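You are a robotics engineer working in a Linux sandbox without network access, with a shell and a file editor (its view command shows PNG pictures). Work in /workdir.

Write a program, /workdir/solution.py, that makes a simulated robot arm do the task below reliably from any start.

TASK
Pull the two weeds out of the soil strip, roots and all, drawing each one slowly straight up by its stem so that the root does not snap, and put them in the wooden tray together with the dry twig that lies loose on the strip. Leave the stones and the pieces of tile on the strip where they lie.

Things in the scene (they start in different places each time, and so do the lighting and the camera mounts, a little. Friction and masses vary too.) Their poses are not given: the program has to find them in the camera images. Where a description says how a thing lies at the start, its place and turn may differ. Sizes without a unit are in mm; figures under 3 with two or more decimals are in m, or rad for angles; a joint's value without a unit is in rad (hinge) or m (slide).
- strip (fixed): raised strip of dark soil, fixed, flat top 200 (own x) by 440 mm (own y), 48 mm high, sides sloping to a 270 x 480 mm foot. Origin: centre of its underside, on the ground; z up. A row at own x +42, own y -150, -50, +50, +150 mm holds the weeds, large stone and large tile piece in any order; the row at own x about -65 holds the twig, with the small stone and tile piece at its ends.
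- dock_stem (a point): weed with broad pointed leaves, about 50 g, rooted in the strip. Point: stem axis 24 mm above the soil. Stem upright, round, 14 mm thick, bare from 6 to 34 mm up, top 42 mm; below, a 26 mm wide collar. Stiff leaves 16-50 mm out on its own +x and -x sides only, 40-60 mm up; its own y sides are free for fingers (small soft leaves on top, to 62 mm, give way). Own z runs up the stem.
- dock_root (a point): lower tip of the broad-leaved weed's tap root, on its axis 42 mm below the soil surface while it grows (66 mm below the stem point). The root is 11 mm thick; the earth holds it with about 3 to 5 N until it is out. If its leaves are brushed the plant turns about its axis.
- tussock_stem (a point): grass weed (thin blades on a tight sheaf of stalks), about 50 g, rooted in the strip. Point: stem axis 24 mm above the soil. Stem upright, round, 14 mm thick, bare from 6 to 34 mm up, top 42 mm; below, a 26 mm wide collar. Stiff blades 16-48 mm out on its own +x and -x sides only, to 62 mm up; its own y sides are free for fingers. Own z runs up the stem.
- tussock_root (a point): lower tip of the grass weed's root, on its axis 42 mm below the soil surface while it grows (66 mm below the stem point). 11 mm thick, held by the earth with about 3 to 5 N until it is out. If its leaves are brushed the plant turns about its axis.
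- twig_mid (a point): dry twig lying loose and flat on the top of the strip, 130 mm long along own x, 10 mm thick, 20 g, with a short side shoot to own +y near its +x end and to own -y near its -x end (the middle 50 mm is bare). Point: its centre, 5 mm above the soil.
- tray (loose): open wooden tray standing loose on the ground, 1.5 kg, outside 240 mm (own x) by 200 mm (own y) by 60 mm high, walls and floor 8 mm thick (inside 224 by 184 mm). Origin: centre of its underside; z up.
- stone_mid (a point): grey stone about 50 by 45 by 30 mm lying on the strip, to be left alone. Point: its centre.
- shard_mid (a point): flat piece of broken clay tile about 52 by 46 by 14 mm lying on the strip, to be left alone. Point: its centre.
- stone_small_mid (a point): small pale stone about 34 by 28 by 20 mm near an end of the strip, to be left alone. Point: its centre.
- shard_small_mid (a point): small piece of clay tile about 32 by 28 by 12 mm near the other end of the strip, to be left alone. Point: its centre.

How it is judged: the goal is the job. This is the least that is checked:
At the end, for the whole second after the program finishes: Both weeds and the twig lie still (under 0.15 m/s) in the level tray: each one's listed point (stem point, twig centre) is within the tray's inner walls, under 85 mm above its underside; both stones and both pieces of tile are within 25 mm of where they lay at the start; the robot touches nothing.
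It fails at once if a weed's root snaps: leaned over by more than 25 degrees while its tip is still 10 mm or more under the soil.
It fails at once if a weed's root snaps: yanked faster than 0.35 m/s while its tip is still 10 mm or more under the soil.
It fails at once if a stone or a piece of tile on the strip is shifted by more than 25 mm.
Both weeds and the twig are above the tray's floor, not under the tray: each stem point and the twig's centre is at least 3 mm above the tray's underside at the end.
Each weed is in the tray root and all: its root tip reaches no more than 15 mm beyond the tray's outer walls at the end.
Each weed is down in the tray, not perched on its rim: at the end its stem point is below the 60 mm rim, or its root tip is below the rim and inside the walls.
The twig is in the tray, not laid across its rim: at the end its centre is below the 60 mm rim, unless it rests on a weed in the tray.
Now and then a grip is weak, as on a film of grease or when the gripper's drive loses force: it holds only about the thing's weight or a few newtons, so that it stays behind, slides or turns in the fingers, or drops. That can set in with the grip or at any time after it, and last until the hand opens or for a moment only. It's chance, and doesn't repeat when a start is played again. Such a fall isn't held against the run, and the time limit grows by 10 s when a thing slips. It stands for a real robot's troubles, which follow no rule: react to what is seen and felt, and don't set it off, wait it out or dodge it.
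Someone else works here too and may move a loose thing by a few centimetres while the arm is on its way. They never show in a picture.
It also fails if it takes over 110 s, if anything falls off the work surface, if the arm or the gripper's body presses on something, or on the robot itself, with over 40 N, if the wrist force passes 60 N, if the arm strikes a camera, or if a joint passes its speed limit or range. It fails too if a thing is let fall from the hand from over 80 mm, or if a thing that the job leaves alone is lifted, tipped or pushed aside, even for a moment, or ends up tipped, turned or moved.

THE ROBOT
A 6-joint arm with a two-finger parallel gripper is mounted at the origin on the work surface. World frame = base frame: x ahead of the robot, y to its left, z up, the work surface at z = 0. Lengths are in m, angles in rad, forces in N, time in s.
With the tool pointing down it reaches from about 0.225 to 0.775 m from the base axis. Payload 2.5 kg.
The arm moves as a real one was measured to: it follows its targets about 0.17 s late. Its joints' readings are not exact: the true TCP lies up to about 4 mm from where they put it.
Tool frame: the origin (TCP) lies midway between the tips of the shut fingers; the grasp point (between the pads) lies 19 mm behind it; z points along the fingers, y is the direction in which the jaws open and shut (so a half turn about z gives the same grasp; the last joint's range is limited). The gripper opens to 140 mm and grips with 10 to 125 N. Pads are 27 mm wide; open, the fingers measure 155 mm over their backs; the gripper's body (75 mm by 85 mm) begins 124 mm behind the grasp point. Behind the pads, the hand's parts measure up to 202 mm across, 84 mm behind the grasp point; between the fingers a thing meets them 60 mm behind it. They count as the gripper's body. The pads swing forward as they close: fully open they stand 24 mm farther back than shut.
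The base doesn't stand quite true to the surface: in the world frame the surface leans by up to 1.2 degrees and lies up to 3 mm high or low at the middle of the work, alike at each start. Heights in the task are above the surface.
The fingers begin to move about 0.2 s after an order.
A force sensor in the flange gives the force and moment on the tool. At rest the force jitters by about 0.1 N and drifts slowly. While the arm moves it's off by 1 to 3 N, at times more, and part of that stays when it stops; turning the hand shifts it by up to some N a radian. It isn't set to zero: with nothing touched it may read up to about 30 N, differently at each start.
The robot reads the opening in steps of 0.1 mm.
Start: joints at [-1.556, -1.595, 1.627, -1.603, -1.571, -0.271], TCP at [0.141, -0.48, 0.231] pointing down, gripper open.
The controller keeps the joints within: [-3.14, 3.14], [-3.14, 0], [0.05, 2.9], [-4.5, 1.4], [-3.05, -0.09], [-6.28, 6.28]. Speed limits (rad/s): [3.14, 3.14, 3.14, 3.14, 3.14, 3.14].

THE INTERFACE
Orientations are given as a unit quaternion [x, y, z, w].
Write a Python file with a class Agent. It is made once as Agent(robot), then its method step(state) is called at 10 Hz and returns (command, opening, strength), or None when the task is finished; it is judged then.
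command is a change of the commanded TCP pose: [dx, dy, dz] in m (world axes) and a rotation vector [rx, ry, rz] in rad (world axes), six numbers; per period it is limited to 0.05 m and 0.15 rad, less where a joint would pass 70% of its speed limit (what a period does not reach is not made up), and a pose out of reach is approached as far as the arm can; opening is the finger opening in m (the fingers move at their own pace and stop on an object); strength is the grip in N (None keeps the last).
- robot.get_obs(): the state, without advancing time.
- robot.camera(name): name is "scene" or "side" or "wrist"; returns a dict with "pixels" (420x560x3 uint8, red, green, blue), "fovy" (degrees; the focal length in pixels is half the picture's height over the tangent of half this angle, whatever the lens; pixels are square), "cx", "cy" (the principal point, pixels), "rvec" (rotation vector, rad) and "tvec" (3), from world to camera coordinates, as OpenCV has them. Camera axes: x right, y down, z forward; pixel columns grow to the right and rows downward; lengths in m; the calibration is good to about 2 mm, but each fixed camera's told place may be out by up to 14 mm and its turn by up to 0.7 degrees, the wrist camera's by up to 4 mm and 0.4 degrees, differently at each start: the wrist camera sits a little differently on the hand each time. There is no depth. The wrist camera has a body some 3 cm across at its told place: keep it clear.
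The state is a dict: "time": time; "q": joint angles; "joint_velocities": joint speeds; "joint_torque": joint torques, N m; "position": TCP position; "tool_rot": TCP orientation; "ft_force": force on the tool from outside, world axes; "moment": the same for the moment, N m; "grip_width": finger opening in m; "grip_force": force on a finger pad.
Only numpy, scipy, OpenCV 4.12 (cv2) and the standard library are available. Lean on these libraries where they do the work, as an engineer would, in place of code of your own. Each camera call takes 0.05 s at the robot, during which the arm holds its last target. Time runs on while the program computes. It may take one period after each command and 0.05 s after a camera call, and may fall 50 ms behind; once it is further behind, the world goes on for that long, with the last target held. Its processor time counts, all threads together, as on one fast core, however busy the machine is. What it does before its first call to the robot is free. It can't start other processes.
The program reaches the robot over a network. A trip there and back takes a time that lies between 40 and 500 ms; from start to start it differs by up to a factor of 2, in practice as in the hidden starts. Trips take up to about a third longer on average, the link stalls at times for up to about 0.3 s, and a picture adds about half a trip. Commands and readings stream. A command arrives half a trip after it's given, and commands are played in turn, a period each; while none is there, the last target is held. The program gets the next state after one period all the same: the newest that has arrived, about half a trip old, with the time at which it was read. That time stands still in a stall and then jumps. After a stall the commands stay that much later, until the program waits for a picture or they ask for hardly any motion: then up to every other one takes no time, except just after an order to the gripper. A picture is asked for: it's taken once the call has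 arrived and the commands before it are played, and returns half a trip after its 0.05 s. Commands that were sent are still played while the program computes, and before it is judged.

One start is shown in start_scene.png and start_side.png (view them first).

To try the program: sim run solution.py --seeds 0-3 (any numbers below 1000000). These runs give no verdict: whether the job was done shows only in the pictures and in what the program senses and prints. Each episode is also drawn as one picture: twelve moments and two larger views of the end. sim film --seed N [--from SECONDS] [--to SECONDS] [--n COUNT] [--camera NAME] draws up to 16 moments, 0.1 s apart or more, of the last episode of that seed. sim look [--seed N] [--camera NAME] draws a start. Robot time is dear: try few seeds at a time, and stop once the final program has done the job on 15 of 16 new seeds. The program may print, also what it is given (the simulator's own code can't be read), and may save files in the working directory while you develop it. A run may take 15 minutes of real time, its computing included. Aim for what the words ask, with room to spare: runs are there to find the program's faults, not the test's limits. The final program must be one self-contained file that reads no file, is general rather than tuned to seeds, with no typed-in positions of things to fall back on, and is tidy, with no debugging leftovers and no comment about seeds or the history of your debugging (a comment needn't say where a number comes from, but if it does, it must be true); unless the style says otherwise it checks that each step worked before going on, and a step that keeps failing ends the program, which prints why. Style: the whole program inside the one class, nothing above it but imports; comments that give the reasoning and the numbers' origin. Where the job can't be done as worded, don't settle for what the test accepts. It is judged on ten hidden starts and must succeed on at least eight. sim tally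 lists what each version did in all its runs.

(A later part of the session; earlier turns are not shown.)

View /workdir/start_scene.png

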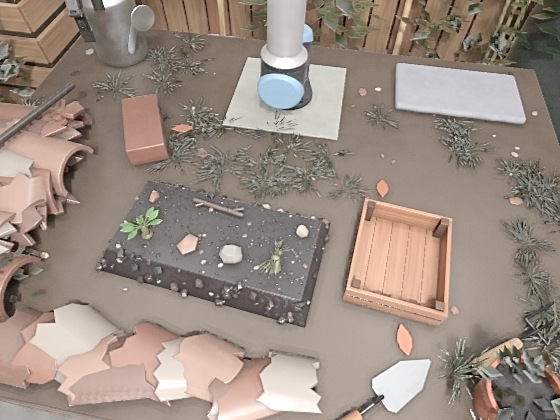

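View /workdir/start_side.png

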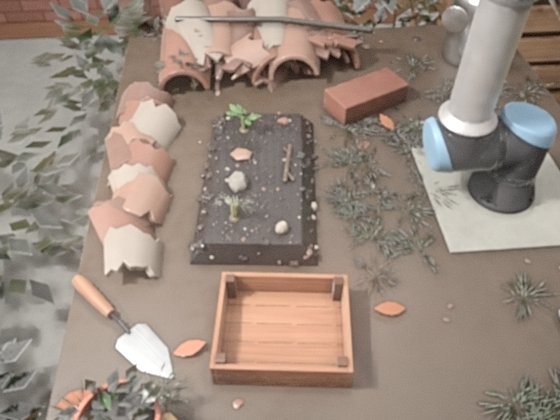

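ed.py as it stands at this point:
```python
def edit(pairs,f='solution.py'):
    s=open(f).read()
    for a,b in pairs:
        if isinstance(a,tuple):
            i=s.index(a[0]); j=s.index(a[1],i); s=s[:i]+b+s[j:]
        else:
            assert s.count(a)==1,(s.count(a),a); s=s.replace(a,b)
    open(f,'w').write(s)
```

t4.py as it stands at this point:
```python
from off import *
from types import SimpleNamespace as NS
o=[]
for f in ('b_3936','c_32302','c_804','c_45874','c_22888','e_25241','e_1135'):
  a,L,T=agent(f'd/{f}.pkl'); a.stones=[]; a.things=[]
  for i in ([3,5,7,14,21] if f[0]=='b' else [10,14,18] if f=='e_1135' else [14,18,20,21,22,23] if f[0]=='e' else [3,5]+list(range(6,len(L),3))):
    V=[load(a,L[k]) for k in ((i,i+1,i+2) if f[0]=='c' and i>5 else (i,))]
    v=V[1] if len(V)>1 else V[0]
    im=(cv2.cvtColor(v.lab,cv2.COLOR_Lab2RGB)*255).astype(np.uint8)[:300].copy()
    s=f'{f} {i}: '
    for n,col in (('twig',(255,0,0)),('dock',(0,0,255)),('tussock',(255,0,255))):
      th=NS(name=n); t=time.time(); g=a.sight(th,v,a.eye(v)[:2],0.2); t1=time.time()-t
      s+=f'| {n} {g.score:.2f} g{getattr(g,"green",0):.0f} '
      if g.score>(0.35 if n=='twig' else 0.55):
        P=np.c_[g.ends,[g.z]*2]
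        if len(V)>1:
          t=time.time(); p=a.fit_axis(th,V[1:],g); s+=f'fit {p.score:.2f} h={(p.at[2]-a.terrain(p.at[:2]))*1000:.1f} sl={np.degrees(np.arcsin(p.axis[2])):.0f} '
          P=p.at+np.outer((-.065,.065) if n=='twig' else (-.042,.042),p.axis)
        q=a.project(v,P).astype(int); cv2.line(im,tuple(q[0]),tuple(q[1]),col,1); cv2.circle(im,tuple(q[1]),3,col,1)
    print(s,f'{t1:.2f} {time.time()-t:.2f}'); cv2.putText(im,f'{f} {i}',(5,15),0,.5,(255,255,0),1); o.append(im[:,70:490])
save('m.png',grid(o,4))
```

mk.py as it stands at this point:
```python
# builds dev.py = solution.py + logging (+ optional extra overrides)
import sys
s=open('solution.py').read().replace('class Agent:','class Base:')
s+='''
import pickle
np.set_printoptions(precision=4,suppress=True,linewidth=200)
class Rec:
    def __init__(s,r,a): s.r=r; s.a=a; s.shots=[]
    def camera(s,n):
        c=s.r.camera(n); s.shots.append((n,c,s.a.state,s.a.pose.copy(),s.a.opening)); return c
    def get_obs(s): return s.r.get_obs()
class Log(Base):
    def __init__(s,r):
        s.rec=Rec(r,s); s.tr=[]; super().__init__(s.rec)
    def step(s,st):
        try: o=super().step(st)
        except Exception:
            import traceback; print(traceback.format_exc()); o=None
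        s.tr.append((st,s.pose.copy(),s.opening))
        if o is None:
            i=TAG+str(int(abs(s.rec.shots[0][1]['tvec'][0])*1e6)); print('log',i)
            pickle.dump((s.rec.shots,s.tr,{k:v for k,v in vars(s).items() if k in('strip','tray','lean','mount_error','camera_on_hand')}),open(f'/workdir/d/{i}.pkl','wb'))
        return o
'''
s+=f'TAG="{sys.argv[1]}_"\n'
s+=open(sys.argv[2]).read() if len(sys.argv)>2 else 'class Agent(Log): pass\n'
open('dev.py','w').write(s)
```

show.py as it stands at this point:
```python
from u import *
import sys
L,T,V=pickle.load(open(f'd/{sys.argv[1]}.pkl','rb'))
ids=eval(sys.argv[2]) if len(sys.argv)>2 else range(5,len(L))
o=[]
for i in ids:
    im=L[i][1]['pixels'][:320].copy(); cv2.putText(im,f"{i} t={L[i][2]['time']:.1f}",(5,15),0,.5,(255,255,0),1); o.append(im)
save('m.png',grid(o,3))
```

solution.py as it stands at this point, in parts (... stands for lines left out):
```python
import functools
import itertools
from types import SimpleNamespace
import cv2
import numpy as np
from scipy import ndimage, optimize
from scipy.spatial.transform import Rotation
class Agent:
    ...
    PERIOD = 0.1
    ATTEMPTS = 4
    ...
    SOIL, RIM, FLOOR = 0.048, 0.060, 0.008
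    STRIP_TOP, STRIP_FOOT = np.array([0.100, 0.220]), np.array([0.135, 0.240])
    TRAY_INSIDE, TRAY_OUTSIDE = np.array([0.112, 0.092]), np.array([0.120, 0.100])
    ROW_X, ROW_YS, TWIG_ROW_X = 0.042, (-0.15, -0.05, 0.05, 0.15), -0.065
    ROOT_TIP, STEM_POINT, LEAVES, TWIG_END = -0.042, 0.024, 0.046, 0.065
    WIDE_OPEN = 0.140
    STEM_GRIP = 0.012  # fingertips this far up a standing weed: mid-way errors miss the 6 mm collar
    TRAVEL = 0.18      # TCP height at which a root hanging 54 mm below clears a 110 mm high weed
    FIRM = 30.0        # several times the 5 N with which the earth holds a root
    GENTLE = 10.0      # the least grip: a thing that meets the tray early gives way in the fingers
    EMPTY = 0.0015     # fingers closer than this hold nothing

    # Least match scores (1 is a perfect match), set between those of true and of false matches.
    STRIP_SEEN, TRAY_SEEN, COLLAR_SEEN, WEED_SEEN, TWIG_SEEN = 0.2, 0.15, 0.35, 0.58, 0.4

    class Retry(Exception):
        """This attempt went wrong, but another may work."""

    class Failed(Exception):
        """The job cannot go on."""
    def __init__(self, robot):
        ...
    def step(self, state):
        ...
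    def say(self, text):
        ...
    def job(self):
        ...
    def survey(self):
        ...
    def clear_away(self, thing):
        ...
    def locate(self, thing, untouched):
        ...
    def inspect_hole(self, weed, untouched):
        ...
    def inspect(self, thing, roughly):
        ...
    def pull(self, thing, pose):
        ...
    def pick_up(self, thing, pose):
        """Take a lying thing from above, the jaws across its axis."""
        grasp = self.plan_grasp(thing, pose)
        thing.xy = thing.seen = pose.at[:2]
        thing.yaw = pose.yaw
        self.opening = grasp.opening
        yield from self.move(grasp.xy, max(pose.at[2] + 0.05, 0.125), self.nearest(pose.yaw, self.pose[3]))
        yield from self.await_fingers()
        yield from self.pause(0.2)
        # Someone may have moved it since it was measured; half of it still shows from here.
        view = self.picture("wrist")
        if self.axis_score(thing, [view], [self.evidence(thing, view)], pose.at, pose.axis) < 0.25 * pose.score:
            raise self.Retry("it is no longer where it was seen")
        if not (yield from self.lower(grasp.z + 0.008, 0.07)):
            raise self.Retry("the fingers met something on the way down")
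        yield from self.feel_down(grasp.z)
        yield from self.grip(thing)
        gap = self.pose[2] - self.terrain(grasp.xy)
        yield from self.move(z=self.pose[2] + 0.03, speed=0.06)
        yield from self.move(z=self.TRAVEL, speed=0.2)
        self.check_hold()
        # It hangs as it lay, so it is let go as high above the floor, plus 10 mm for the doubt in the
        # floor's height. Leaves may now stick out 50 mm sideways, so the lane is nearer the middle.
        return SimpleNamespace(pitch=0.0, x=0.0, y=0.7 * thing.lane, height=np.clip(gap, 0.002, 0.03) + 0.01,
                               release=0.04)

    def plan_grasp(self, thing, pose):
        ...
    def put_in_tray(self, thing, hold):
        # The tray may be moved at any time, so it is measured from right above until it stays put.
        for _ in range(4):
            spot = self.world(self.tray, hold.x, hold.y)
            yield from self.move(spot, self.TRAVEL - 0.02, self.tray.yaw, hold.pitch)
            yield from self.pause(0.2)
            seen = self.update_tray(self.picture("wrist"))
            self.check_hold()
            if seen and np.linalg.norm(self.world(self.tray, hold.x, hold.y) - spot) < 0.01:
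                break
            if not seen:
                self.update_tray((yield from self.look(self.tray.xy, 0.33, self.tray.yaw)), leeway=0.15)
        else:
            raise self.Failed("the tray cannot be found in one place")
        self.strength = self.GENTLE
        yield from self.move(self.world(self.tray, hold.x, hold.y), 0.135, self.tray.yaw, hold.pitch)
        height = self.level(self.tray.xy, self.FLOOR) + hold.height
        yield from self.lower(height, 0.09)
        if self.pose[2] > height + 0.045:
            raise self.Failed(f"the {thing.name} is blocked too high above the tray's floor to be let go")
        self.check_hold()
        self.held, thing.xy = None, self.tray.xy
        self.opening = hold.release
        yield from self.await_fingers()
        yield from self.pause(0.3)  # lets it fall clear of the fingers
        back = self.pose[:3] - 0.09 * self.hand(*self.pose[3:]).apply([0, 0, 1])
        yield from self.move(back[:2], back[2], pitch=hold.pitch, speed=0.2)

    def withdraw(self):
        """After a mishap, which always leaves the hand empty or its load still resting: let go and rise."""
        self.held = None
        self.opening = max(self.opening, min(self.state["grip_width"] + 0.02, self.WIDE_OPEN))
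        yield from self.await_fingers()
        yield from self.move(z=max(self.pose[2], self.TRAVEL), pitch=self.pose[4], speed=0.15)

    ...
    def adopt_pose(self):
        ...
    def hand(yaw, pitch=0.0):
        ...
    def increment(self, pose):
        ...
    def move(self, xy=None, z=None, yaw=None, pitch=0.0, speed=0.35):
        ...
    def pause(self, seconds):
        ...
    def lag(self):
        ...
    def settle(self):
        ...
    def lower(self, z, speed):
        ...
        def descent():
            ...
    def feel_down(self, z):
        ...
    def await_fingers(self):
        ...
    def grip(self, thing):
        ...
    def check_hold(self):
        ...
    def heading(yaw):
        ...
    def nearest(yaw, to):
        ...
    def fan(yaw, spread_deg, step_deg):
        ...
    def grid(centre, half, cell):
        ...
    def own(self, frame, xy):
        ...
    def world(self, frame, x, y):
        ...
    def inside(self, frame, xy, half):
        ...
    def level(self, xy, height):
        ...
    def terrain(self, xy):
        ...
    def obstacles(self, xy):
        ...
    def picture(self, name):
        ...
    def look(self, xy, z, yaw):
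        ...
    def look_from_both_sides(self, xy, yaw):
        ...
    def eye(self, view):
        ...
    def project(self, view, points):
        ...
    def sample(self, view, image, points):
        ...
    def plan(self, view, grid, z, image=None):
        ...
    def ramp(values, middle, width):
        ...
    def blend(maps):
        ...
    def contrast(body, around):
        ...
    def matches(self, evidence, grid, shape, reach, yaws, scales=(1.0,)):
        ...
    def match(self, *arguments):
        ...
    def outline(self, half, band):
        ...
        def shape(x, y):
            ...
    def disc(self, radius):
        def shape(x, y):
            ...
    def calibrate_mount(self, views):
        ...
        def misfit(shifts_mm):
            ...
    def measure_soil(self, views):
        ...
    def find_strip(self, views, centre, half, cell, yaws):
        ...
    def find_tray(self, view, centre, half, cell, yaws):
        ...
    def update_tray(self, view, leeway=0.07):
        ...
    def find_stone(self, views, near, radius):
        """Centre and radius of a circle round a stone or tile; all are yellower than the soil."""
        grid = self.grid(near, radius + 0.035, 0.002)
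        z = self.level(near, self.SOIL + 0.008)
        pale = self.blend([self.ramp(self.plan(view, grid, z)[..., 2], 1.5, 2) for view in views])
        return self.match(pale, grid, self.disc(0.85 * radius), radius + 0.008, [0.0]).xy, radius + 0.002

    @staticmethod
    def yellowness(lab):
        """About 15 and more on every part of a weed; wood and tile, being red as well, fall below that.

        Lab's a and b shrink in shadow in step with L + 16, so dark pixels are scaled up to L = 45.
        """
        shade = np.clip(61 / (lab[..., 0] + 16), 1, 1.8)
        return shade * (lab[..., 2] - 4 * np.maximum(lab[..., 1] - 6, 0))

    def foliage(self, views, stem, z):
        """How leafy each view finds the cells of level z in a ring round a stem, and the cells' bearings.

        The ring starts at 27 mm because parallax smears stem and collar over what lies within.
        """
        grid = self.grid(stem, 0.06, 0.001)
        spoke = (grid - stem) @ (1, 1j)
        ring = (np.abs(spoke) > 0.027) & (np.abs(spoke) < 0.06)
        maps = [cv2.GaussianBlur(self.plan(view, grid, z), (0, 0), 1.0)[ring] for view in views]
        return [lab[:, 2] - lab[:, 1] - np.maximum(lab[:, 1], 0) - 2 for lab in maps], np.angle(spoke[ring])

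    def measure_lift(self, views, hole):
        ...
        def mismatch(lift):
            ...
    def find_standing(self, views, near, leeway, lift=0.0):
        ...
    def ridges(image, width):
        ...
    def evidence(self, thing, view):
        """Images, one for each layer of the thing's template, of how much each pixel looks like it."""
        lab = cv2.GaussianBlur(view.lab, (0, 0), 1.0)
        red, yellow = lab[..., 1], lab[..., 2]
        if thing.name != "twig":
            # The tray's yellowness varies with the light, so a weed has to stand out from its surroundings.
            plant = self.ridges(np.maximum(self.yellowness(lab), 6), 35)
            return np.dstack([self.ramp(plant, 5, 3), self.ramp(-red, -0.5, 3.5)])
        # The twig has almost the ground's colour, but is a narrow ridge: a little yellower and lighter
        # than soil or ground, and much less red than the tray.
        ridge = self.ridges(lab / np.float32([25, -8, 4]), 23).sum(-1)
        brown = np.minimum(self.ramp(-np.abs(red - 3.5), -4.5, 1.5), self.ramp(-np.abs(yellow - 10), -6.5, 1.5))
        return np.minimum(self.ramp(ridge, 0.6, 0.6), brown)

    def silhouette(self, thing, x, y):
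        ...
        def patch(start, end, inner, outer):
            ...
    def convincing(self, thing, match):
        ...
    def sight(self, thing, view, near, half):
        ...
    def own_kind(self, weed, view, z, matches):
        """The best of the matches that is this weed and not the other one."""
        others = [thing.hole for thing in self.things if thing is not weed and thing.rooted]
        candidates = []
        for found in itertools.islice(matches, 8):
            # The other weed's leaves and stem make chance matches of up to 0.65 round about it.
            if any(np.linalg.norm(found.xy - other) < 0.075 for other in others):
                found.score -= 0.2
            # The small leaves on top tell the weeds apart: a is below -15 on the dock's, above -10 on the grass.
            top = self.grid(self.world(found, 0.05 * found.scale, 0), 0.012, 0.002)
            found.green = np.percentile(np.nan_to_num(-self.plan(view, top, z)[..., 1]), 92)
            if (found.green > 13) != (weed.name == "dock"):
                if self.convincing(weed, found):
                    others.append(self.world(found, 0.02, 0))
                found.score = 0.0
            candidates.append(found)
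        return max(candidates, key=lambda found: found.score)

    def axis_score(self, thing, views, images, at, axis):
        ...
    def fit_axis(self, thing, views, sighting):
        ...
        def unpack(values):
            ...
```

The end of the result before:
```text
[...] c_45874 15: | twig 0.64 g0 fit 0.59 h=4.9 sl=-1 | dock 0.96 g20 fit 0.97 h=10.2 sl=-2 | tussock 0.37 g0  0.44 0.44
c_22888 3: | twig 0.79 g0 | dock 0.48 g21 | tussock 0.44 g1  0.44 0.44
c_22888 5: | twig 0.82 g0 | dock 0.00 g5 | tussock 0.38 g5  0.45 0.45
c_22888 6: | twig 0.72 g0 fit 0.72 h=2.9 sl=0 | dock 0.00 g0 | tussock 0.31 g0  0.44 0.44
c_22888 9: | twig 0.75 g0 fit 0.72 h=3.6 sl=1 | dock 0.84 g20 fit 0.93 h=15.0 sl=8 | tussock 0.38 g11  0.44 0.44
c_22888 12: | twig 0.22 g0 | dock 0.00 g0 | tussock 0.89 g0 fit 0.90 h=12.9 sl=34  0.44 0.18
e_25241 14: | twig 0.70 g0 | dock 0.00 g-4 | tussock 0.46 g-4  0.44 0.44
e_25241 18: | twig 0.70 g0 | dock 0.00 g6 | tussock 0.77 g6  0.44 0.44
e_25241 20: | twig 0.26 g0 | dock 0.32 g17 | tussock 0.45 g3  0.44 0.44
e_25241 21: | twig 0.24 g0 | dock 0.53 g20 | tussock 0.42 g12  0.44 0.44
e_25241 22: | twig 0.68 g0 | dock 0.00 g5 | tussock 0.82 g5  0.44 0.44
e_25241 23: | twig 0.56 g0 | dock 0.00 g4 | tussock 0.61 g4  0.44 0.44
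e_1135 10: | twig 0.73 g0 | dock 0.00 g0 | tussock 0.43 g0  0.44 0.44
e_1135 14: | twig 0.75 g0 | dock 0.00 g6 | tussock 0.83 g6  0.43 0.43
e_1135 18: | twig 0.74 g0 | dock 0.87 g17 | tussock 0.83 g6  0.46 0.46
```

```bash
cd /workdir; python3 - <<'E'
from ed import edit
edit([
(("            # The small leaves on top tell","                if self.convincing(weed, found)"),'''            # The heads tell the weeds apart: only the dock's has much of a strong green.
            head = self.plan(view, self.grid(self.world(found, 0.05 * found.scale, 0), 0.022, 0.002), z)
            found.green = np.percentile(np.nan_to_num(-head[..., 1] * self.shade(head)), 93)
            if (found.green > 13) != (weed.name == "dock"):
'''),
(("    def yellowness(lab):","    def foliage"),'''    def shade(lab):
        """Lab's a and b shrink in shadow in step with L + 16; this factor restores them to what they are at L = 45."""
        return np.clip(61 / (lab[..., 0] + 16), 1, 1.8)

    def yellowness(self, lab):
        """About 15 and more on every part of a weed; wood and tile, being red as well, fall below that."""
        return self.shade(lab) * (lab[..., 2] - 4 * np.maximum(lab[..., 1] - 6, 0))

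'''),
("0.35, 0.58, 0.4","0.35, 0.6, 0.4"),
])
E
python3 t4.py | grep -E '(dock|tussock) 0.[6-9]' | cut -c1-150
```

```text
b_3936 14: | twig 0.63 g0 | dock 0.00 g4 | tussock 0.80 g4  0.45 0.45
b_3936 21: | twig 0.47 g0 | dock 0.82 g18 | tussock 0.80 g5  0.43 0.43
c_32302 12: | twig 0.67 g0 fit 0.36 h=-6.7 sl=4 | dock 0.00 g8 | tussock 0.93 g8 fit 0.98 h=11.0 sl=12  0.45 0.14
c_804 9: | twig 0.58 g0 fit 0.58 h=4.9 sl=-1 | dock 0.00 g3 | tussock 0.91 g3 fit 0.92 h=17.5 sl=-3  0.45 0.18
c_804 12: | twig 0.31 g0 | dock 0.97 g24 fit 0.97 h=13.5 sl=33 | tussock 0.30 g10  0.46 0.46
c_45874 12: | twig 0.60 g0 fit 0.60 h=3.1 sl=0 | dock 0.96 g16 fit 0.98 h=8.4 sl=-1 | tussock 0.41 g0  0.47 0.47
c_45874 15: | twig 0.64 g0 fit 0.59 h=4.9 sl=-1 | dock 0.96 g18 fit 0.97 h=10.2 sl=-2 | tussock 0.37 g0  0.47 0.47
c_22888 9: | twig 0.75 g0 fit 0.72 h=3.6 sl=1 | dock 0.84 g17 fit 0.93 h=15.0 sl=8 | tussock 0.33 g12  0.44 0.44
c_22888 12: | twig 0.22 g0 | dock 0.00 g1 | tussock 0.89 g1 fit 0.90 h=12.9 sl=34  0.45 0.18
e_25241 18: | twig 0.70 g0 | dock 0.00 g4 | tussock 0.77 g4  0.44 0.44
e_25241 22: | twig 0.68 g0 | dock 0.00 g4 | tussock 0.82 g4  0.46 0.46
e_25241 23: | twig 0.56 g0 | dock 0.00 g5 | tussock 0.61 g5  0.47 0.47
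e_1135 14: | twig 0.75 g0 | dock 0.00 g6 | tussock 0.83 g6  0.45 0.45
e_1135 18: | twig 0.74 g0 | dock 0.87 g17 | tussock 0.83 g6  0.44 0.44
```

```bash
cd /workdir; python3 - <<'E'
from ed import edit
edit([
("found.green > 13","found.green > 12"),
("- spot) < 0.01:","- spot) < 0.02:"),
("self.opening = max(self.opening, min(self.state[\"grip_width\"] + 0.02, self.WIDE_OPEN))","self.opening = max(self.opening, 0.02)"),
])
E
sed '$d' x_log.py > x_inj.py; cat >> x_inj.py <<'E'
class Agent(Verb):
    t0=None; rng=None; done=()
    def grip(s,t):
        yield from super().grip(t)
        if s.rng is None:
            s.rng=np.random.default_rng(int(abs(s.rec.shots[0][1]['tvec'][0])*1e6)); s.skip=s.rng.integers(3)
        k=[x.name for x in s.things].index(t.name)
        if t.name not in s.done and k!=s.skip:
            s.done+=(t.name,); s.t0=s.state['time']+(s.rng.uniform(1.5,3.0) if k==0 else s.rng.uniform(1.0,5.0))
    def step(s,st):
        o=super().step(st)
        if o and s.t0 and s.held and st['time']>s.t0:
            if not hasattr(s,'n') or s.n==0: s.n=4; s.say(f'INJECT at {st["position"]}')
            s.n-=1
            if s.n==0: s.t0=None
            return o[0],0.035,o[2]
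        return o
E
python3 mk.py f x_inj.py; sim run dev.py --seeds 5,8,9,10
```

```text
seed 5: ran (40.46 s, 2.97 s of it while the program computed)
  peaks (forces smoothed over 0.04 s; joint_speed as a share of its limit): {'wrist_N': 16.91, 'joint_speed': 0.36}
  printed:
      0.0 s     tray 0.58 [0.518 0.432] -0.24
      6.2 s     sight twig 0.80 [ 0.5351 -0.0706] g0 sc1.06
     10.5 s     sight twig 0.82 [ 0.5331 -0.0686] g0 sc1.06
     10.5 s     fit 0.87 [ 0.5379 -0.0698  0.0525] h=5.3 [ 0.0785 -0.9969  0.0019]
     12.2 s     hover [0.8547]
     18.1 s     grip 7.5 at 3.0
     21.0 s  INJECT at [0.5324 0.0929 0.1735]
     22.2 s     tray 0.39 [0.504 0.45 ] -0.21
     22.2 s  twig: it slipped out of the fingers
     24.4 s     tray 0.62 [0.506 0.448] -0.21
     24.4 s     sight twig 0.35 [0.387  0.4944] g0 sc0.92
     25.9 s     tray 0.66 [0.504 0.448] -0.17
     25.9 s     sight twig 0.37 [0.392 0.522] g0 sc0.92
     27.9 s     sight twig 0.40 [0.546 0.319] g0 sc0.92
     30.9 s     sight twig 0.46 [0.544 0.319] g0 sc0.92
     30.9 s     fit 0.27 [0.5265 0.3241 0.014 ] h=14.2 [ 0.7776 -0.1501  0.6105]
     33.9 s     sight twig 0.28 [0.622 0.04 ] g0 sc0.92
     36.5 s     sight twig 0.22 [0.757  0.4644] g0 sc0.92
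     38.4 s     tray 0.40 [0.506 0.446] -0.21
     38.4 s     sight twig 0.35 [0.393  0.4944] g0 sc0.92
     38.4 s  stopped: the twig is nowhere to be seen
    log f_44199
seed 8: ran (33.59 s, 1.25 s of it while the program computed)
  peaks (forces smoothed over 0.04 s; joint_speed as a share of its limit): {'wrist_N': 18.85, 'joint_speed': 0.52}; upsets: ['tray was moved 16 mm at 20.6 s']
  printed:
      0.0 s     tray 0.61 [0.458 0.366] -0.10
      5.9 s     sight twig 0.78 [ 0.4612 -0.0645] g0 sc1.06
      9.9 s     sight twig 0.81 [ 0.4632 -0.0625] g0 sc1.06
      9.9 s     fit 0.87 [ 0.4661 -0.0639  0.0524] h=7.1 [0.0444 0.9989 0.0149]
     11.5 s     hover [0.8242]
     16.8 s     grip 7.5 at 3.8
     21.0 s     tray 0.39 [0.43  0.394] -0.14
     21.9 s     tray 0.46 [0.43  0.394] -0.14
     27.8 s     tray 0.78 [0.43  0.394] -0.14
     27.8 s     sight twig 0.76 [0.43  0.392] g0 sc0.92
     27.8 s  the twig is in the tray
    Traceback (most recent call last):
      File "/workdir/dev.py", line 810, in step
        try: o=super().step(st)
               ~~~~~~~~~~~~^^^^
      File "/workdir/dev.py", line 64, in step
        return next(self.script), self.opening, self.strength
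               ~~~~^^^^^^^^^^^^^
      File "/workdir/dev.py", line 80, in job
        yield from self.clear_away(thing)
      File "/workdir/dev.py", line 124, in clear_away
        pose = yield from self.locate(thing, untouched=attempt == 0)
               ^^^^^^^^^^^^^^^^^^^^^^^^^^^^^^^^^^^^^^^^^^^^^^^^^^^^^
      File "/workdir/dev.py", line 141, in locate
        pose = yield from (self.inspect_hole(thing, untouched) if thing.rooted else self.inspect(thing, thing))
               ^^^^^^^^^^^^^^^^^^^^^^^^^^^^^^^^^^^^^^^^^^^^^^^^^^^^^^^^^^^^^^^^^^^^^^^^^^^^^^^^^^^^^^^^^^^^^^^^
      File "/workdir/dev.py", line 170, in inspect_hole
        pose = self.find_standing(views, weed.hole, 0.012)
      File "/workdir/dev.py", line 828, in find_standing
        if len(a[0])==2: s.say(f'   standing {r.score:.2f} {(r.xy-a[1])*1000} {r.yaw:.2f} lift {a[3]}')
                                                                                                ~^^^
    IndexError: tuple index out of range
    
    log f_54105
seed 9: ran (49.56 s, 2.02 s of it while the program computed)
  peaks (forces smoothed over 0.04 s; joint_speed as a share of its limit): {'wrist_N': 15.42, 'joint_speed': 0.43}; upsets: ['tray was moved 22 mm at 20.5 s']
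  printed:
      0.0 s     tray 0.60 [0.512 0.414] -0.03
      5.8 s     sight twig 0.77 [ 0.4935 -0.0299] g0 sc1.06
     10.0 s     sight twig 0.80 [ 0.4915 -0.0379] g0 sc1.06
     10.0 s     fit 0.87 [ 0.4948 -0.0345  0.0525] h=6.0 [ 0.2447 -0.9696  0.0031]
     11.7 s     hover [0.8371]
     17.1 s     grip 7.5 at 2.8
     18.9 s  INJECT at [ 0.4952 -0.0346  0.1726]
     21.1 s     tray 0.32 [0.486 0.404] 0.00
     21.1 s  twig: it slipped out of the fingers
     23.9 s     sight twig 0.73 [0.5265 0.005 ] g0 sc1.06
     27.4 s     sight twig 0.81 [0.5305 0.007 ] g0 sc1.06
     27.4 s     fit 0.80 [0.5257 0.007  0.053 ] h=5.6 [ 0.506  -0.8625  0.008 ]
     29.1 s     hover [0.7953]
     34.5 s     grip 7.5 at 2.1
     38.2 s     tray 0.37 [0.486 0.404] 0.00
     44.0 s     tray 0.59 [0.488 0.404] 0.00
     44.0 s     sight twig 0.59 [0.488 0.406] g0 sc0.92
     44.0 s  the twig is in the tray
    Traceback (most recent call last):
      File "/workdir/dev.py", line 810, in step
        try: o=super().step(st)
               ~~~~~~~~~~~~^^^^
      File "/workdir/dev.py", line 64, in step
        return next(self.script), self.opening, self.strength
               ~~~~^^^^^^^^^^^^^
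      File "/workdir/dev.py", line 80, in job
        yield from self.clear_away(thing)
      File "/workdir/dev.py", line 124, in clear_away
        pose = yield from self.locate(thing, untouched=attempt == 0)
               ^^^^^^^^^^^^^^^^^^^^^^^^^^^^^^^^^^^^^^^^^^^^^^^^^^^^^
      File "/workdir/dev.py", line 141, in locate
        pose = yield from (self.inspect_hole(thing, untouched) if thing.rooted else self.inspect(thing, thing))
               ^^^^^^^^^^^^^^^^^^^^^^^^^^^^^^^^^^^^^^^^^^^^^^^^^^^^^^^^^^^^^^^^^^^^^^^^^^^^^^^^^^^^^^^^^^^^^^^^
      File "/workdir/dev.py", line 170, in inspect_hole
        pose = self.find_standing(views, weed.hole, 0.012)
      File "/workdir/dev.py", line 828, in find_standing
        if len(a[0])==2: s.say(f'   standing {r.score:.2f} {(r.xy-a[1])*1000} {r.yaw:.2f} lift {a[3]}')
                                                                                                ~^^^
    IndexError: tuple index out of range
    
    log f_27492
seed 10: ran (34.03 s, 1.31 s of it while the program computed)
  peaks (forces smoothed over 0.04 s; joint_speed as a share of its limit): {'wrist_N': 19.34, 'joint_speed': 0.5}
  printed:
      0.0 s     tray 0.61 [0.53  0.402] -0.24
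      5.7 s     sight twig 0.82 [ 0.5032 -0.0283] g0 sc1.06
      9.9 s     sight twig 0.82 [ 0.5012 -0.0343] g0 sc1.06
      9.9 s     fit 0.88 [ 0.5061 -0.0315  0.0522] h=5.3 [ 0.1724  0.985  -0.0003]
     11.6 s     hover [0.8639]
     17.6 s     grip 7.5 at 2.6
     21.9 s     tray 0.45 [0.514 0.394] -0.17
     27.7 s     tray 0.82 [0.514 0.394] -0.17
     27.7 s     sight twig 0.74 [0.512 0.394] g0 sc0.92
     27.7 s  the twig is in the tray
    Traceback (most recent call last):
      File "/workdir/dev.py", line 810, in step
        try: o=super().step(st)
               ~~~~~~~~~~~~^^^^
      File "/workdir/dev.py", line 64, in step
        return next(self.script), self.opening, self.strength
               ~~~~^^^^^^^^^^^^^
      File "/workdir/dev.py", line 80, in job
        yield from self.clear_away(thing)
      File "/workdir/dev.py", line 124, in clear_away
        pose = yield from self.locate(thing, untouched=attempt == 0)
               ^^^^^^^^^^^^^^^^^^^^^^^^^^^^^^^^^^^^^^^^^^^^^^^^^^^^^
      File "/workdir/dev.py", line 141, in locate
        pose = yield from (self.inspect_hole(thing, untouched) if thing.rooted else self.inspect(thing, thing))
               ^^^^^^^^^^^^^^^^^^^^^^^^^^^^^^^^^^^^^^^^^^^^^^^^^^^^^^^^^^^^^^^^^^^^^^^^^^^^^^^^^^^^^^^^^^^^^^^^
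      File "/workdir/dev.py", line 170, in inspect_hole
        pose = self.find_standing(views, weed.hole, 0.012)
      File "/workdir/dev.py", line 828, in find_standing
        if len(a[0])==2: s.say(f'   standing {r.score:.2f} {(r.xy-a[1])*1000} {r.yaw:.2f} lift {a[3]}')
                                                                                                ~^^^
    IndexError: tuple index out of range
    
    log f_39085
seed 5 drawn, picture: /workdir/pics/film_18_5.png
seed 8 drawn, picture: /workdir/pics/film_18_8.png
seed 9 drawn, picture: /workdir/pics/film_18_9.png
seed 10 drawn, picture: /workdir/pics/film_18_10.png
4 run
```

```bash
cd /workdir; sed -i 's/lift {a\[3\]}/lift {a[3:]}/' x_log.py x_inj.py; python3 show.py f_44199 "range(8,17)"; cp m.png m2.png;  python3 show.py f_27492 "range(8,15)"
```

View /workdir/m2.png

View /workdir/m.png

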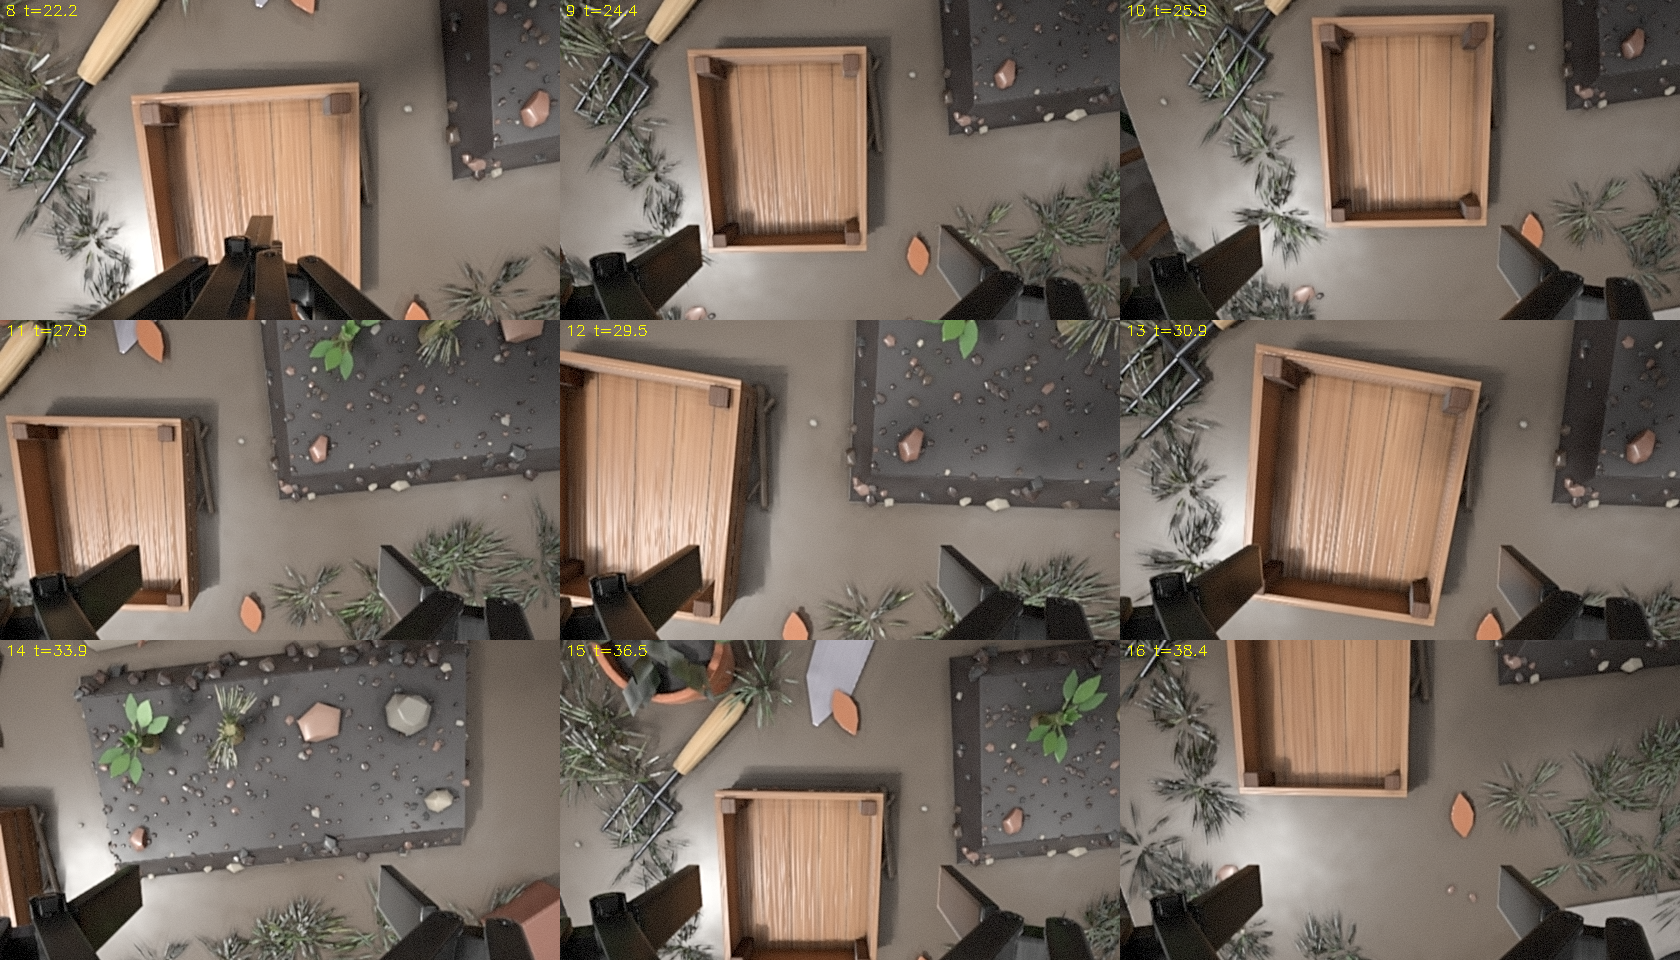

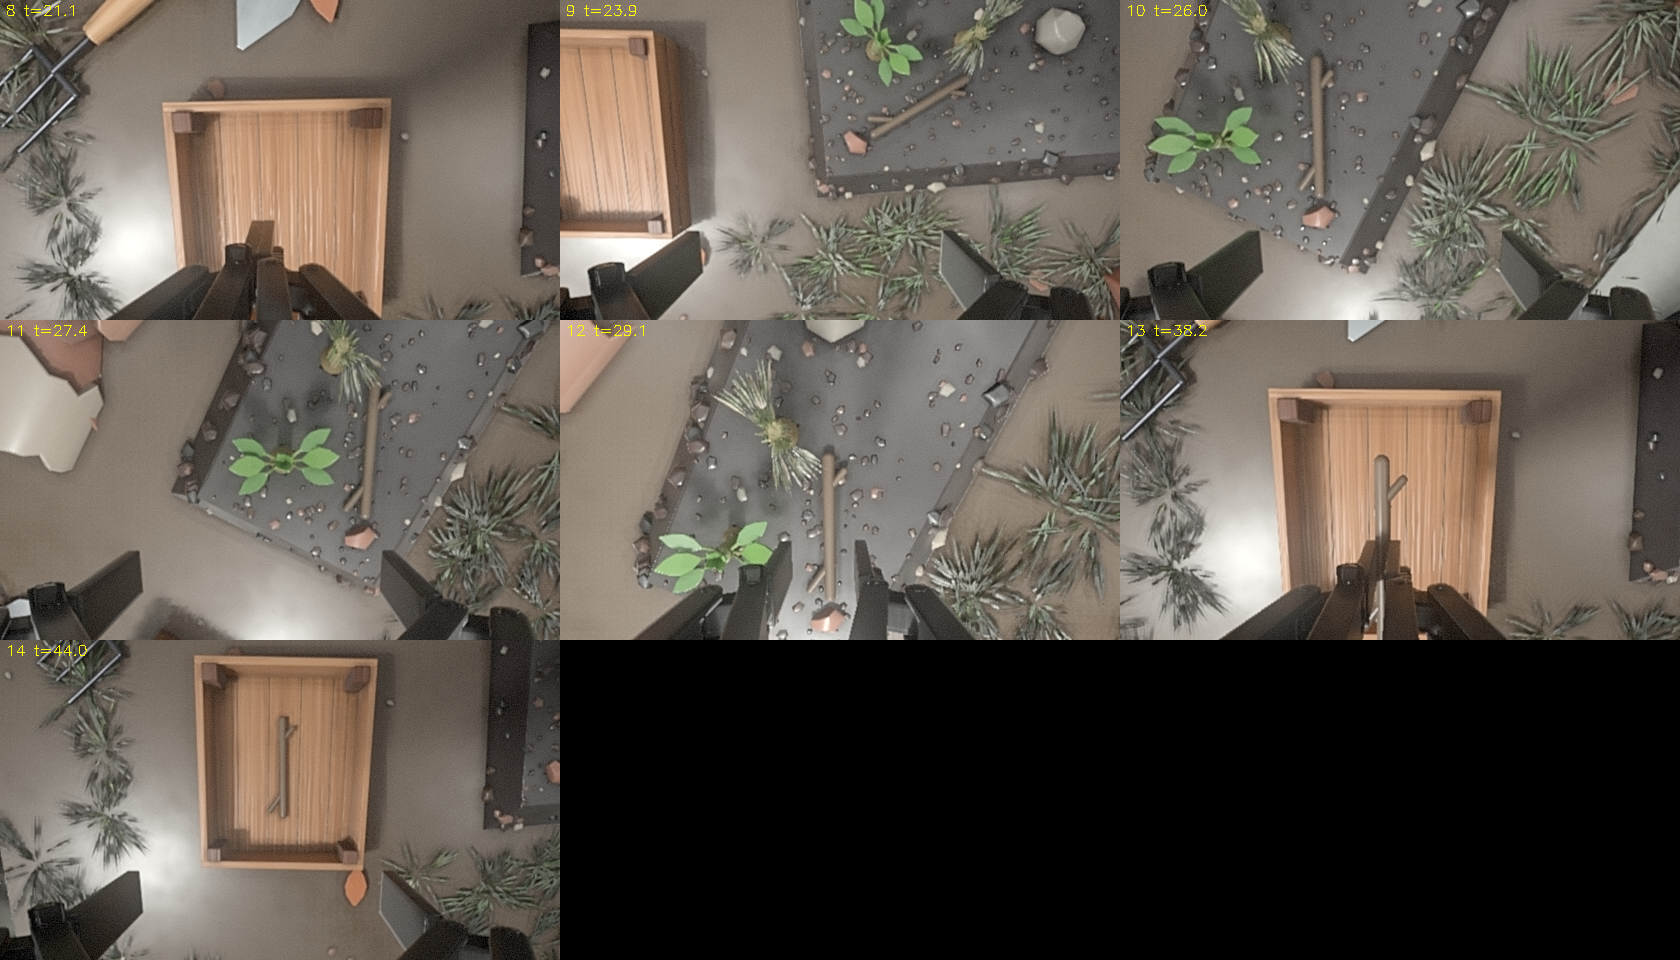

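```bash
cd /workdir; python3 - <<'E'
from ed import edit
edit([
("""        yield from self.move(z=self.TRAVEL, speed=0.2)
        self.check_hold()
""","""        yield from self.move(z=max(self.pose[2], self.HOVER), speed=0.2)
        yield from self.settle()
        self.check_hold()
        # It is turned only above the tray: the twig travels end-on, so a fall does not roll it up
        # against the tray's wall, where the fingers cannot get round it.
        yield from self.move(self.tray.xy, self.HOVER)
        self.check_hold()
"""),
("self.move(spot, self.TRAVEL - 0.02,","self.move(spot, self.HOVER,"),
("    FIRM = ","    HOVER = 0.16       # TCP height at which that root clears the rim even after sliding 30 mm\n    FIRM = "),
("""        ridge = self.ridges(lab / np""","""        ridge = self.shade(lab) * self.ridges(lab / np"""),
("        red, yellow = lab[..., 1], lab[..., 2]\n","        red, yellow = self.shade(lab) * lab[..., 1], self.shade(lab) * lab[..., 2]\n"),
])
E
python3 t4.py | cut -c1-60; python3 mk.py g x_inj.py; sim run dev.py --seeds 5,8,9,10 | grep -v '   tray'
```

```text
b_3936 3: | twig 0.72 g0 | dock 0.55 g25 | tussock 0.53 g6  
b_3936 5: | twig 0.77 g0 | dock 0.56 g21 | tussock 0.41 g12 
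b_3936 7: | twig 0.76 g0 | dock 0.00 g4 | tussock 0.46 g4  0
b_3936 14: | twig 0.61 g0 | dock 0.00 g4 | tussock 0.80 g4  
b_3936 21: | twig 0.47 g0 | dock 0.82 g18 | tussock 0.80 g5 
c_32302 3: | twig 0.79 g0 | dock 0.47 g25 | tussock 0.42 g6 
c_32302 5: | twig 0.83 g0 | dock 0.00 g9 | tussock 0.39 g9  
c_32302 6: | twig 0.59 g0 fit 0.60 h=3.1 sl=1 | dock 0.00 g0
c_32302 9: | twig 0.32 g0 | dock 0.50 g22 | tussock 0.44 g6 
c_32302 12: | twig 0.67 g0 fit 0.37 h=-6.7 sl=3 | dock 0.00 
c_32302 15: | twig 0.34 g0 | dock 0.47 g23 | tussock 0.47 g0
c_804 3: | twig 0.75 g0 | dock 0.55 g25 | tussock 0.58 g5  0
c_804 5: | twig 0.78 g0 | dock 0.00 g9 | tussock 0.46 g9  0.
c_804 6: | twig 0.54 g0 fit 0.52 h=3.5 sl=2 | dock 0.00 g7 |
c_804 9: | twig 0.57 g0 fit 0.56 h=4.3 sl=-2 | dock 0.00 g3 
c_804 12: | twig 0.32 g0 | dock 0.97 g24 fit 0.97 h=13.8 sl=
c_45874 3: | twig 0.74 g0 | dock 0.56 g25 | tussock 0.47 g8 
c_45874 5: | twig 0.79 g0 | dock 0.52 g25 | tussock 0.00 g25
c_45874 6: | twig 0.60 g0 fit 0.56 h=1.4 sl=-1 | dock 0.00 g
c_45874 9: | twig 0.29 g0 | dock 0.53 g26 | tussock 0.52 g8 
c_45874 12: | twig 0.59 g0 fit 0.59 h=3.9 sl=-1 | dock 0.97 
c_45874 15: | twig 0.65 g0 fit 0.61 h=4.8 sl=-1 | dock 0.96 
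c_22888 3: | twig 0.77 g0 | dock 0.50 g24 | tussock 0.44 g7 
c_22888 5: | twig 0.80 g0 | dock 0.00 g6 | tussock 0.38 g6  
c_22888 6: | twig 0.73 g0 fit 0.73 h=2.2 sl=-2 | dock 0.00 g
c_22888 9: | twig 0.76 g0 fit 0.73 h=3.7 sl=-1 | dock 0.84 g
c_22888 12: | twig 0.22 g0 | dock 0.00 g1 | tussock 0.88 g1 
e_25241 14: | twig 0.70 g0 | dock 0.00 g-4 | tussock 0.46 g-
e_25241 18: | twig 0.70 g0 | dock 0.00 g4 | tussock 0.77 g4 
e_25241 20: | twig 0.27 g0 | dock 0.44 g20 | tussock 0.42 g0
e_25241 21: | twig 0.29 g0 | dock 0.55 g20 | tussock 0.42 g9
e_25241 22: | twig 0.68 g0 | dock 0.00 g4 | tussock 0.82 g4 
e_25241 23: | twig 0.56 g0 | dock 0.00 g5 | tussock 0.62 g5 
e_1135 10: | twig 0.74 g0 | dock 0.00 g0 | tussock 0.43 g0  
e_1135 14: | twig 0.75 g0 | dock 0.00 g6 | tussock 0.83 g6  
e_1135 18: | twig 0.74 g0 | dock 0.87 g17 | tussock 0.83 g6 
seed 5: stopped at 110.01 s: out of time (110.01 s, 3.25 s of it while the program computed)
  peaks (forces smoothed over 0.04 s; joint_speed as a share of its limit): {'wrist_N': 16.0, 'joint_speed': 0.52}
  printed:
      6.2 s     sight twig 0.77 [ 0.5351 -0.0706] g0 sc1.06
     10.5 s     sight twig 0.80 [ 0.5351 -0.0706] g0 sc1.06
     10.5 s     fit 0.86 [ 0.538  -0.0698  0.0517] h=4.5 [ 0.0819 -0.9966 -0.0126]
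     12.2 s     hover [0.8489]
     18.1 s     grip 7.5 at 3.0
     21.0 s  INJECT at [ 0.5368 -0.0353  0.1599]
     22.5 s  twig: it slipped out of the fingers
     25.3 s     sight twig 0.59 [0.4042 0.1838] g0 sc0.92
     28.3 s     sight twig 0.65 [0.3962 0.1858] g0 sc0.92
     28.3 s     fit 0.59 [0.3925 0.1791 0.0006] h=2.5 [ 0.8323 -0.5541  0.017 ]
     30.1 s     hover [0.5931]
     37.5 s     grip 7.6 at -1.6
     49.1 s     sight twig 0.72 [0.506 0.45 ] g0 sc0.92
     49.1 s  the twig is in the tray
     53.2 s     standing 0.68 [-3.  2.] -0.71 lift ()
     57.3 s     grip 12.2 at 12.0
     61.2 s  INJECT at [0.6538 0.1346 0.1797]
     63.1 s  dock: it slipped out of the fingers
     65.8 s     sight dock 0.95 [0.6618 0.2982] g15 sc0.85
     70.0 s     sight dock 0.96 [0.6578 0.3002] g15 sc0.85
     70.0 s     fit 0.98 [0.6639 0.2988 0.0087] h=7.4 [-0.0731 -0.9965  0.0405]
     71.7 s     hover [0.9659]
     78.8 s     grip 11.9 at -0.7
     90.4 s     sight dock 0.80 [0.488 0.482] g12 sc0.85
     90.4 s  the dock is in the tray
     94.8 s     standing 0.80 [-2.  1.] -0.48 lift ()
     98.7 s     grip 12.2 at 12.0
seed 8: ran (95.92 s, 2.86 s of it while the program computed)
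  peaks (forces smoothed over 0.04 s; joint_speed as a share of its limit): {'wrist_N': 15.44, 'joint_speed': 0.51}; upsets: ['tray was moved 16 mm at 20.4 s']
  printed:
      5.8 s     sight twig 0.72 [ 0.4612 -0.0645] g0 sc1.06
      9.8 s     sight twig 0.77 [ 0.4632 -0.0625] g0 sc1.06
      9.8 s     fit 0.84 [ 0.4665 -0.0633  0.0517] h=6.5 [0.0454 0.999  0.0003]
     11.5 s     hover [0.7983]
     16.5 s     grip 7.5 at 3.9
     29.6 s     sight twig 0.76 [0.428 0.392] g0 sc0.92
     29.6 s  the twig is in the tray
     33.8 s     standing 0.66 [1. 0.] -0.07 lift ()
     37.4 s     grip 12.2 at 12.0
     41.0 s  INJECT at [ 0.5756 -0.074   0.1754]
     43.9 s  dock: it slipped out of the fingers
     48.6 s     sight dock 0.59 [ 0.6284 -0.0759] g23 sc0.65
     48.6 s     standing 0.61 [1. 0.] -0.07 lift (np.float64(0.026000000000000002),)
     52.5 s     grip 12.2 at 38.0
     63.0 s     sight dock 0.88 [0.462 0.434] g22 sc0.85
     63.0 s  the dock is in the tray
     67.8 s     standing 0.81 [2. 0.] -0.31 lift ()
     71.7 s     grip 13.9 at 12.0
     74.1 s  INJECT at [ 0.5844 -0.1737  0.1181]
     75.5 s  tussock: it slipped out of the fingers
     78.4 s     sight tussock 0.48 [ 0.5824 -0.1757] g6 sc0.65
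     78.4 s     standing 0.74 [2. 0.] -0.31 lift (np.float64(0.006),)
     82.2 s     grip 12.0 at 18.0
     93.8 s     sight tussock 0.87 [0.458 0.352] g7 sc0.65
     93.8 s  the tussock is in the tray
     93.8 s  done: both weeds and the twig were seen in the tray
    log g_54105
seed 9: ran (100.29 s, 6.17 s of it while the program computed)
  peaks (forces smoothed over 0.04 s; joint_speed as a share of its limit): {'wrist_N': 20.03, 'joint_speed': 0.48}; upsets: ['tray was moved 22 mm at 20.8 s']
  printed:
      5.8 s     sight twig 0.77 [ 0.4935 -0.0319] g0 sc1.06
      9.9 s     sight twig 0.77 [ 0.4915 -0.0359] g0 sc1.06
      9.9 s     fit 0.85 [ 0.4951 -0.0348  0.052 ] h=5.4 [ 0.2458 -0.9693  0.0116]
     11.6 s     hover [0.8434]
     17.1 s     grip 7.5 at 2.6
     18.9 s  INJECT at [ 0.4953 -0.0349  0.1575]
     21.1 s  twig: it slipped out of the fingers
     24.4 s     sight twig 0.79 [ 0.5068 -0.0345] g0 sc1.06
     28.1 s     sight twig 0.82 [ 0.5108 -0.0345] g0 sc1.06
     28.1 s     fit 0.87 [ 0.506  -0.0342  0.0521] h=5.3 [ 0.2752 -0.9613  0.012 ]
     29.8 s     hover [0.8662]
     35.1 s     grip 7.5 at 2.7
     47.8 s     sight twig 0.65 [0.486 0.406] g0 sc0.92
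     47.8 s  the twig is in the tray
     51.8 s     standing 0.62 [-1.  1.] 0.71 lift ()
     55.6 s     grip 12.1 at 12.0
     60.2 s  INJECT at [0.5786 0.1165 0.1768]
     61.4 s  dock: it slipped out of the fingers
     63.5 s     sight dock 0.00 [0.4545 0.271 ] g11 sc1.05
     65.0 s     sight dock 0.85 [0.45 0.27] g14 sc1.05
     68.5 s     sight dock 0.86 [0.444 0.266] g15 sc0.85
     68.5 s     fit 0.90 [0.4479 0.2609 0.005 ] h=5.3 [-0.7564 -0.6521  0.0513]
     70.2 s     hover [0.9411]
     76.9 s     grip 11.9 at -1.5
     87.0 s     sight dock 0.00 [0.506 0.432] g9 sc1.05
     88.2 s     sight dock 0.00 [0.506 0.432] g9 sc1.05
     90.5 s     sight dock 0.00 [0.581 0.292] g-2 sc0.65
     92.7 s     sight dock 0.00 [ 0.6   -0.042] g5 sc0.65
     96.0 s     sight dock 0.00 [0.512 0.432] g8 sc1.05
     98.1 s     sight dock 0.00 [0.45  0.474] g10 sc0.65
     98.1 s  stopped: the dock is nowhere to be seen
    log g_27492
seed 10: ran (119.71 s, 3.85 s of it while the program computed)
  peaks (forces smoothed over 0.04 s; joint_speed as a share of its limit): {'wrist_N': 16.31, 'joint_speed': 0.46}
  printed:
      5.6 s     sight twig 0.78 [ 0.5052 -0.0263] g0 sc1.06
      9.8 s     sight twig 0.79 [ 0.5012 -0.0323] g0 sc1.06
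      9.8 s     fit 0.87 [ 0.5062 -0.0306  0.0518] h=4.9 [0.1685 0.9857 0.0052]
     11.5 s     hover [0.8547]
     17.4 s     grip 7.5 at 2.6
     29.4 s     sight twig 0.74 [0.514 0.394] g0 sc0.92
     29.4 s  the twig is in the tray
     34.1 s     standing 0.75 [0. 0.] 0.38 lift ()
     38.1 s     grip 13.9 at 12.0
     41.0 s  INJECT at [ 0.6045 -0.1575  0.1259]
     41.9 s  dock: it slipped out of the fingers
     44.8 s     sight dock 0.55 [ 0.6585 -0.1835] g28 sc0.65
     44.8 s     standing 0.78 [-2.  0.] 0.39 lift (np.float64(0.0),)
     49.1 s     grip 14.1 at 12.0
     52.9 s  dock: it slipped out of the fingers
     55.8 s     sight dock 0.55 [ 0.6605 -0.1555] g28 sc0.65
     55.8 s     standing 0.77 [-3.  0.] 0.39 lift (np.float64(0.0),)
     59.8 s     grip 12.2 at 12.0
     71.7 s     sight dock 0.89 [0.55  0.434] g18 sc0.65
     71.7 s  the dock is in the tray
     76.8 s     standing 0.87 [ 2. -1.] -0.36 lift ()
     80.7 s     grip 12.3 at 12.0
     84.3 s  INJECT at [ 0.5949 -0.2582  0.1776]
     87.5 s  tussock: it slipped out of the fingers
     92.6 s     sight tussock 0.25 [ 0.6668 -0.1611] g-0 sc0.65
     92.6 s     standing 0.00 [-7. -5.] -1.51 lift (np.float64(0.038),)
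     94.2 s     sight tussock 0.72 [ 0.7218 -0.2226] g0 sc0.65
     97.3 s     sight tussock 0.96 [ 0.7378 -0.2346] g5 sc1.05
     97.3 s     fit 0.97 [ 0.7403 -0.2299  0.0128] h=11.9 [ 0.8596 -0.51   -0.0315]
     99.0 s     hover [0.9584]
    105.8 s     grip 11.9 at 5.2
    117.6 s     sight tussock 0.90 [0.492 0.37 ] g3 sc1.05
    117.6 s  the tussock is in the tray
    117.6 s  done: both weeds and the twig were seen in the tray
    log g_39085
seed 5 drawn, picture: /workdir/pics/film_22_5.png
seed 8 drawn, picture: /workdir/pics/film_22_8.png
seed 9 drawn, picture: /workdir/pics/film_22_9.png
seed 10 drawn, picture: /workdir/pics/film_22_10.png
4 run
```

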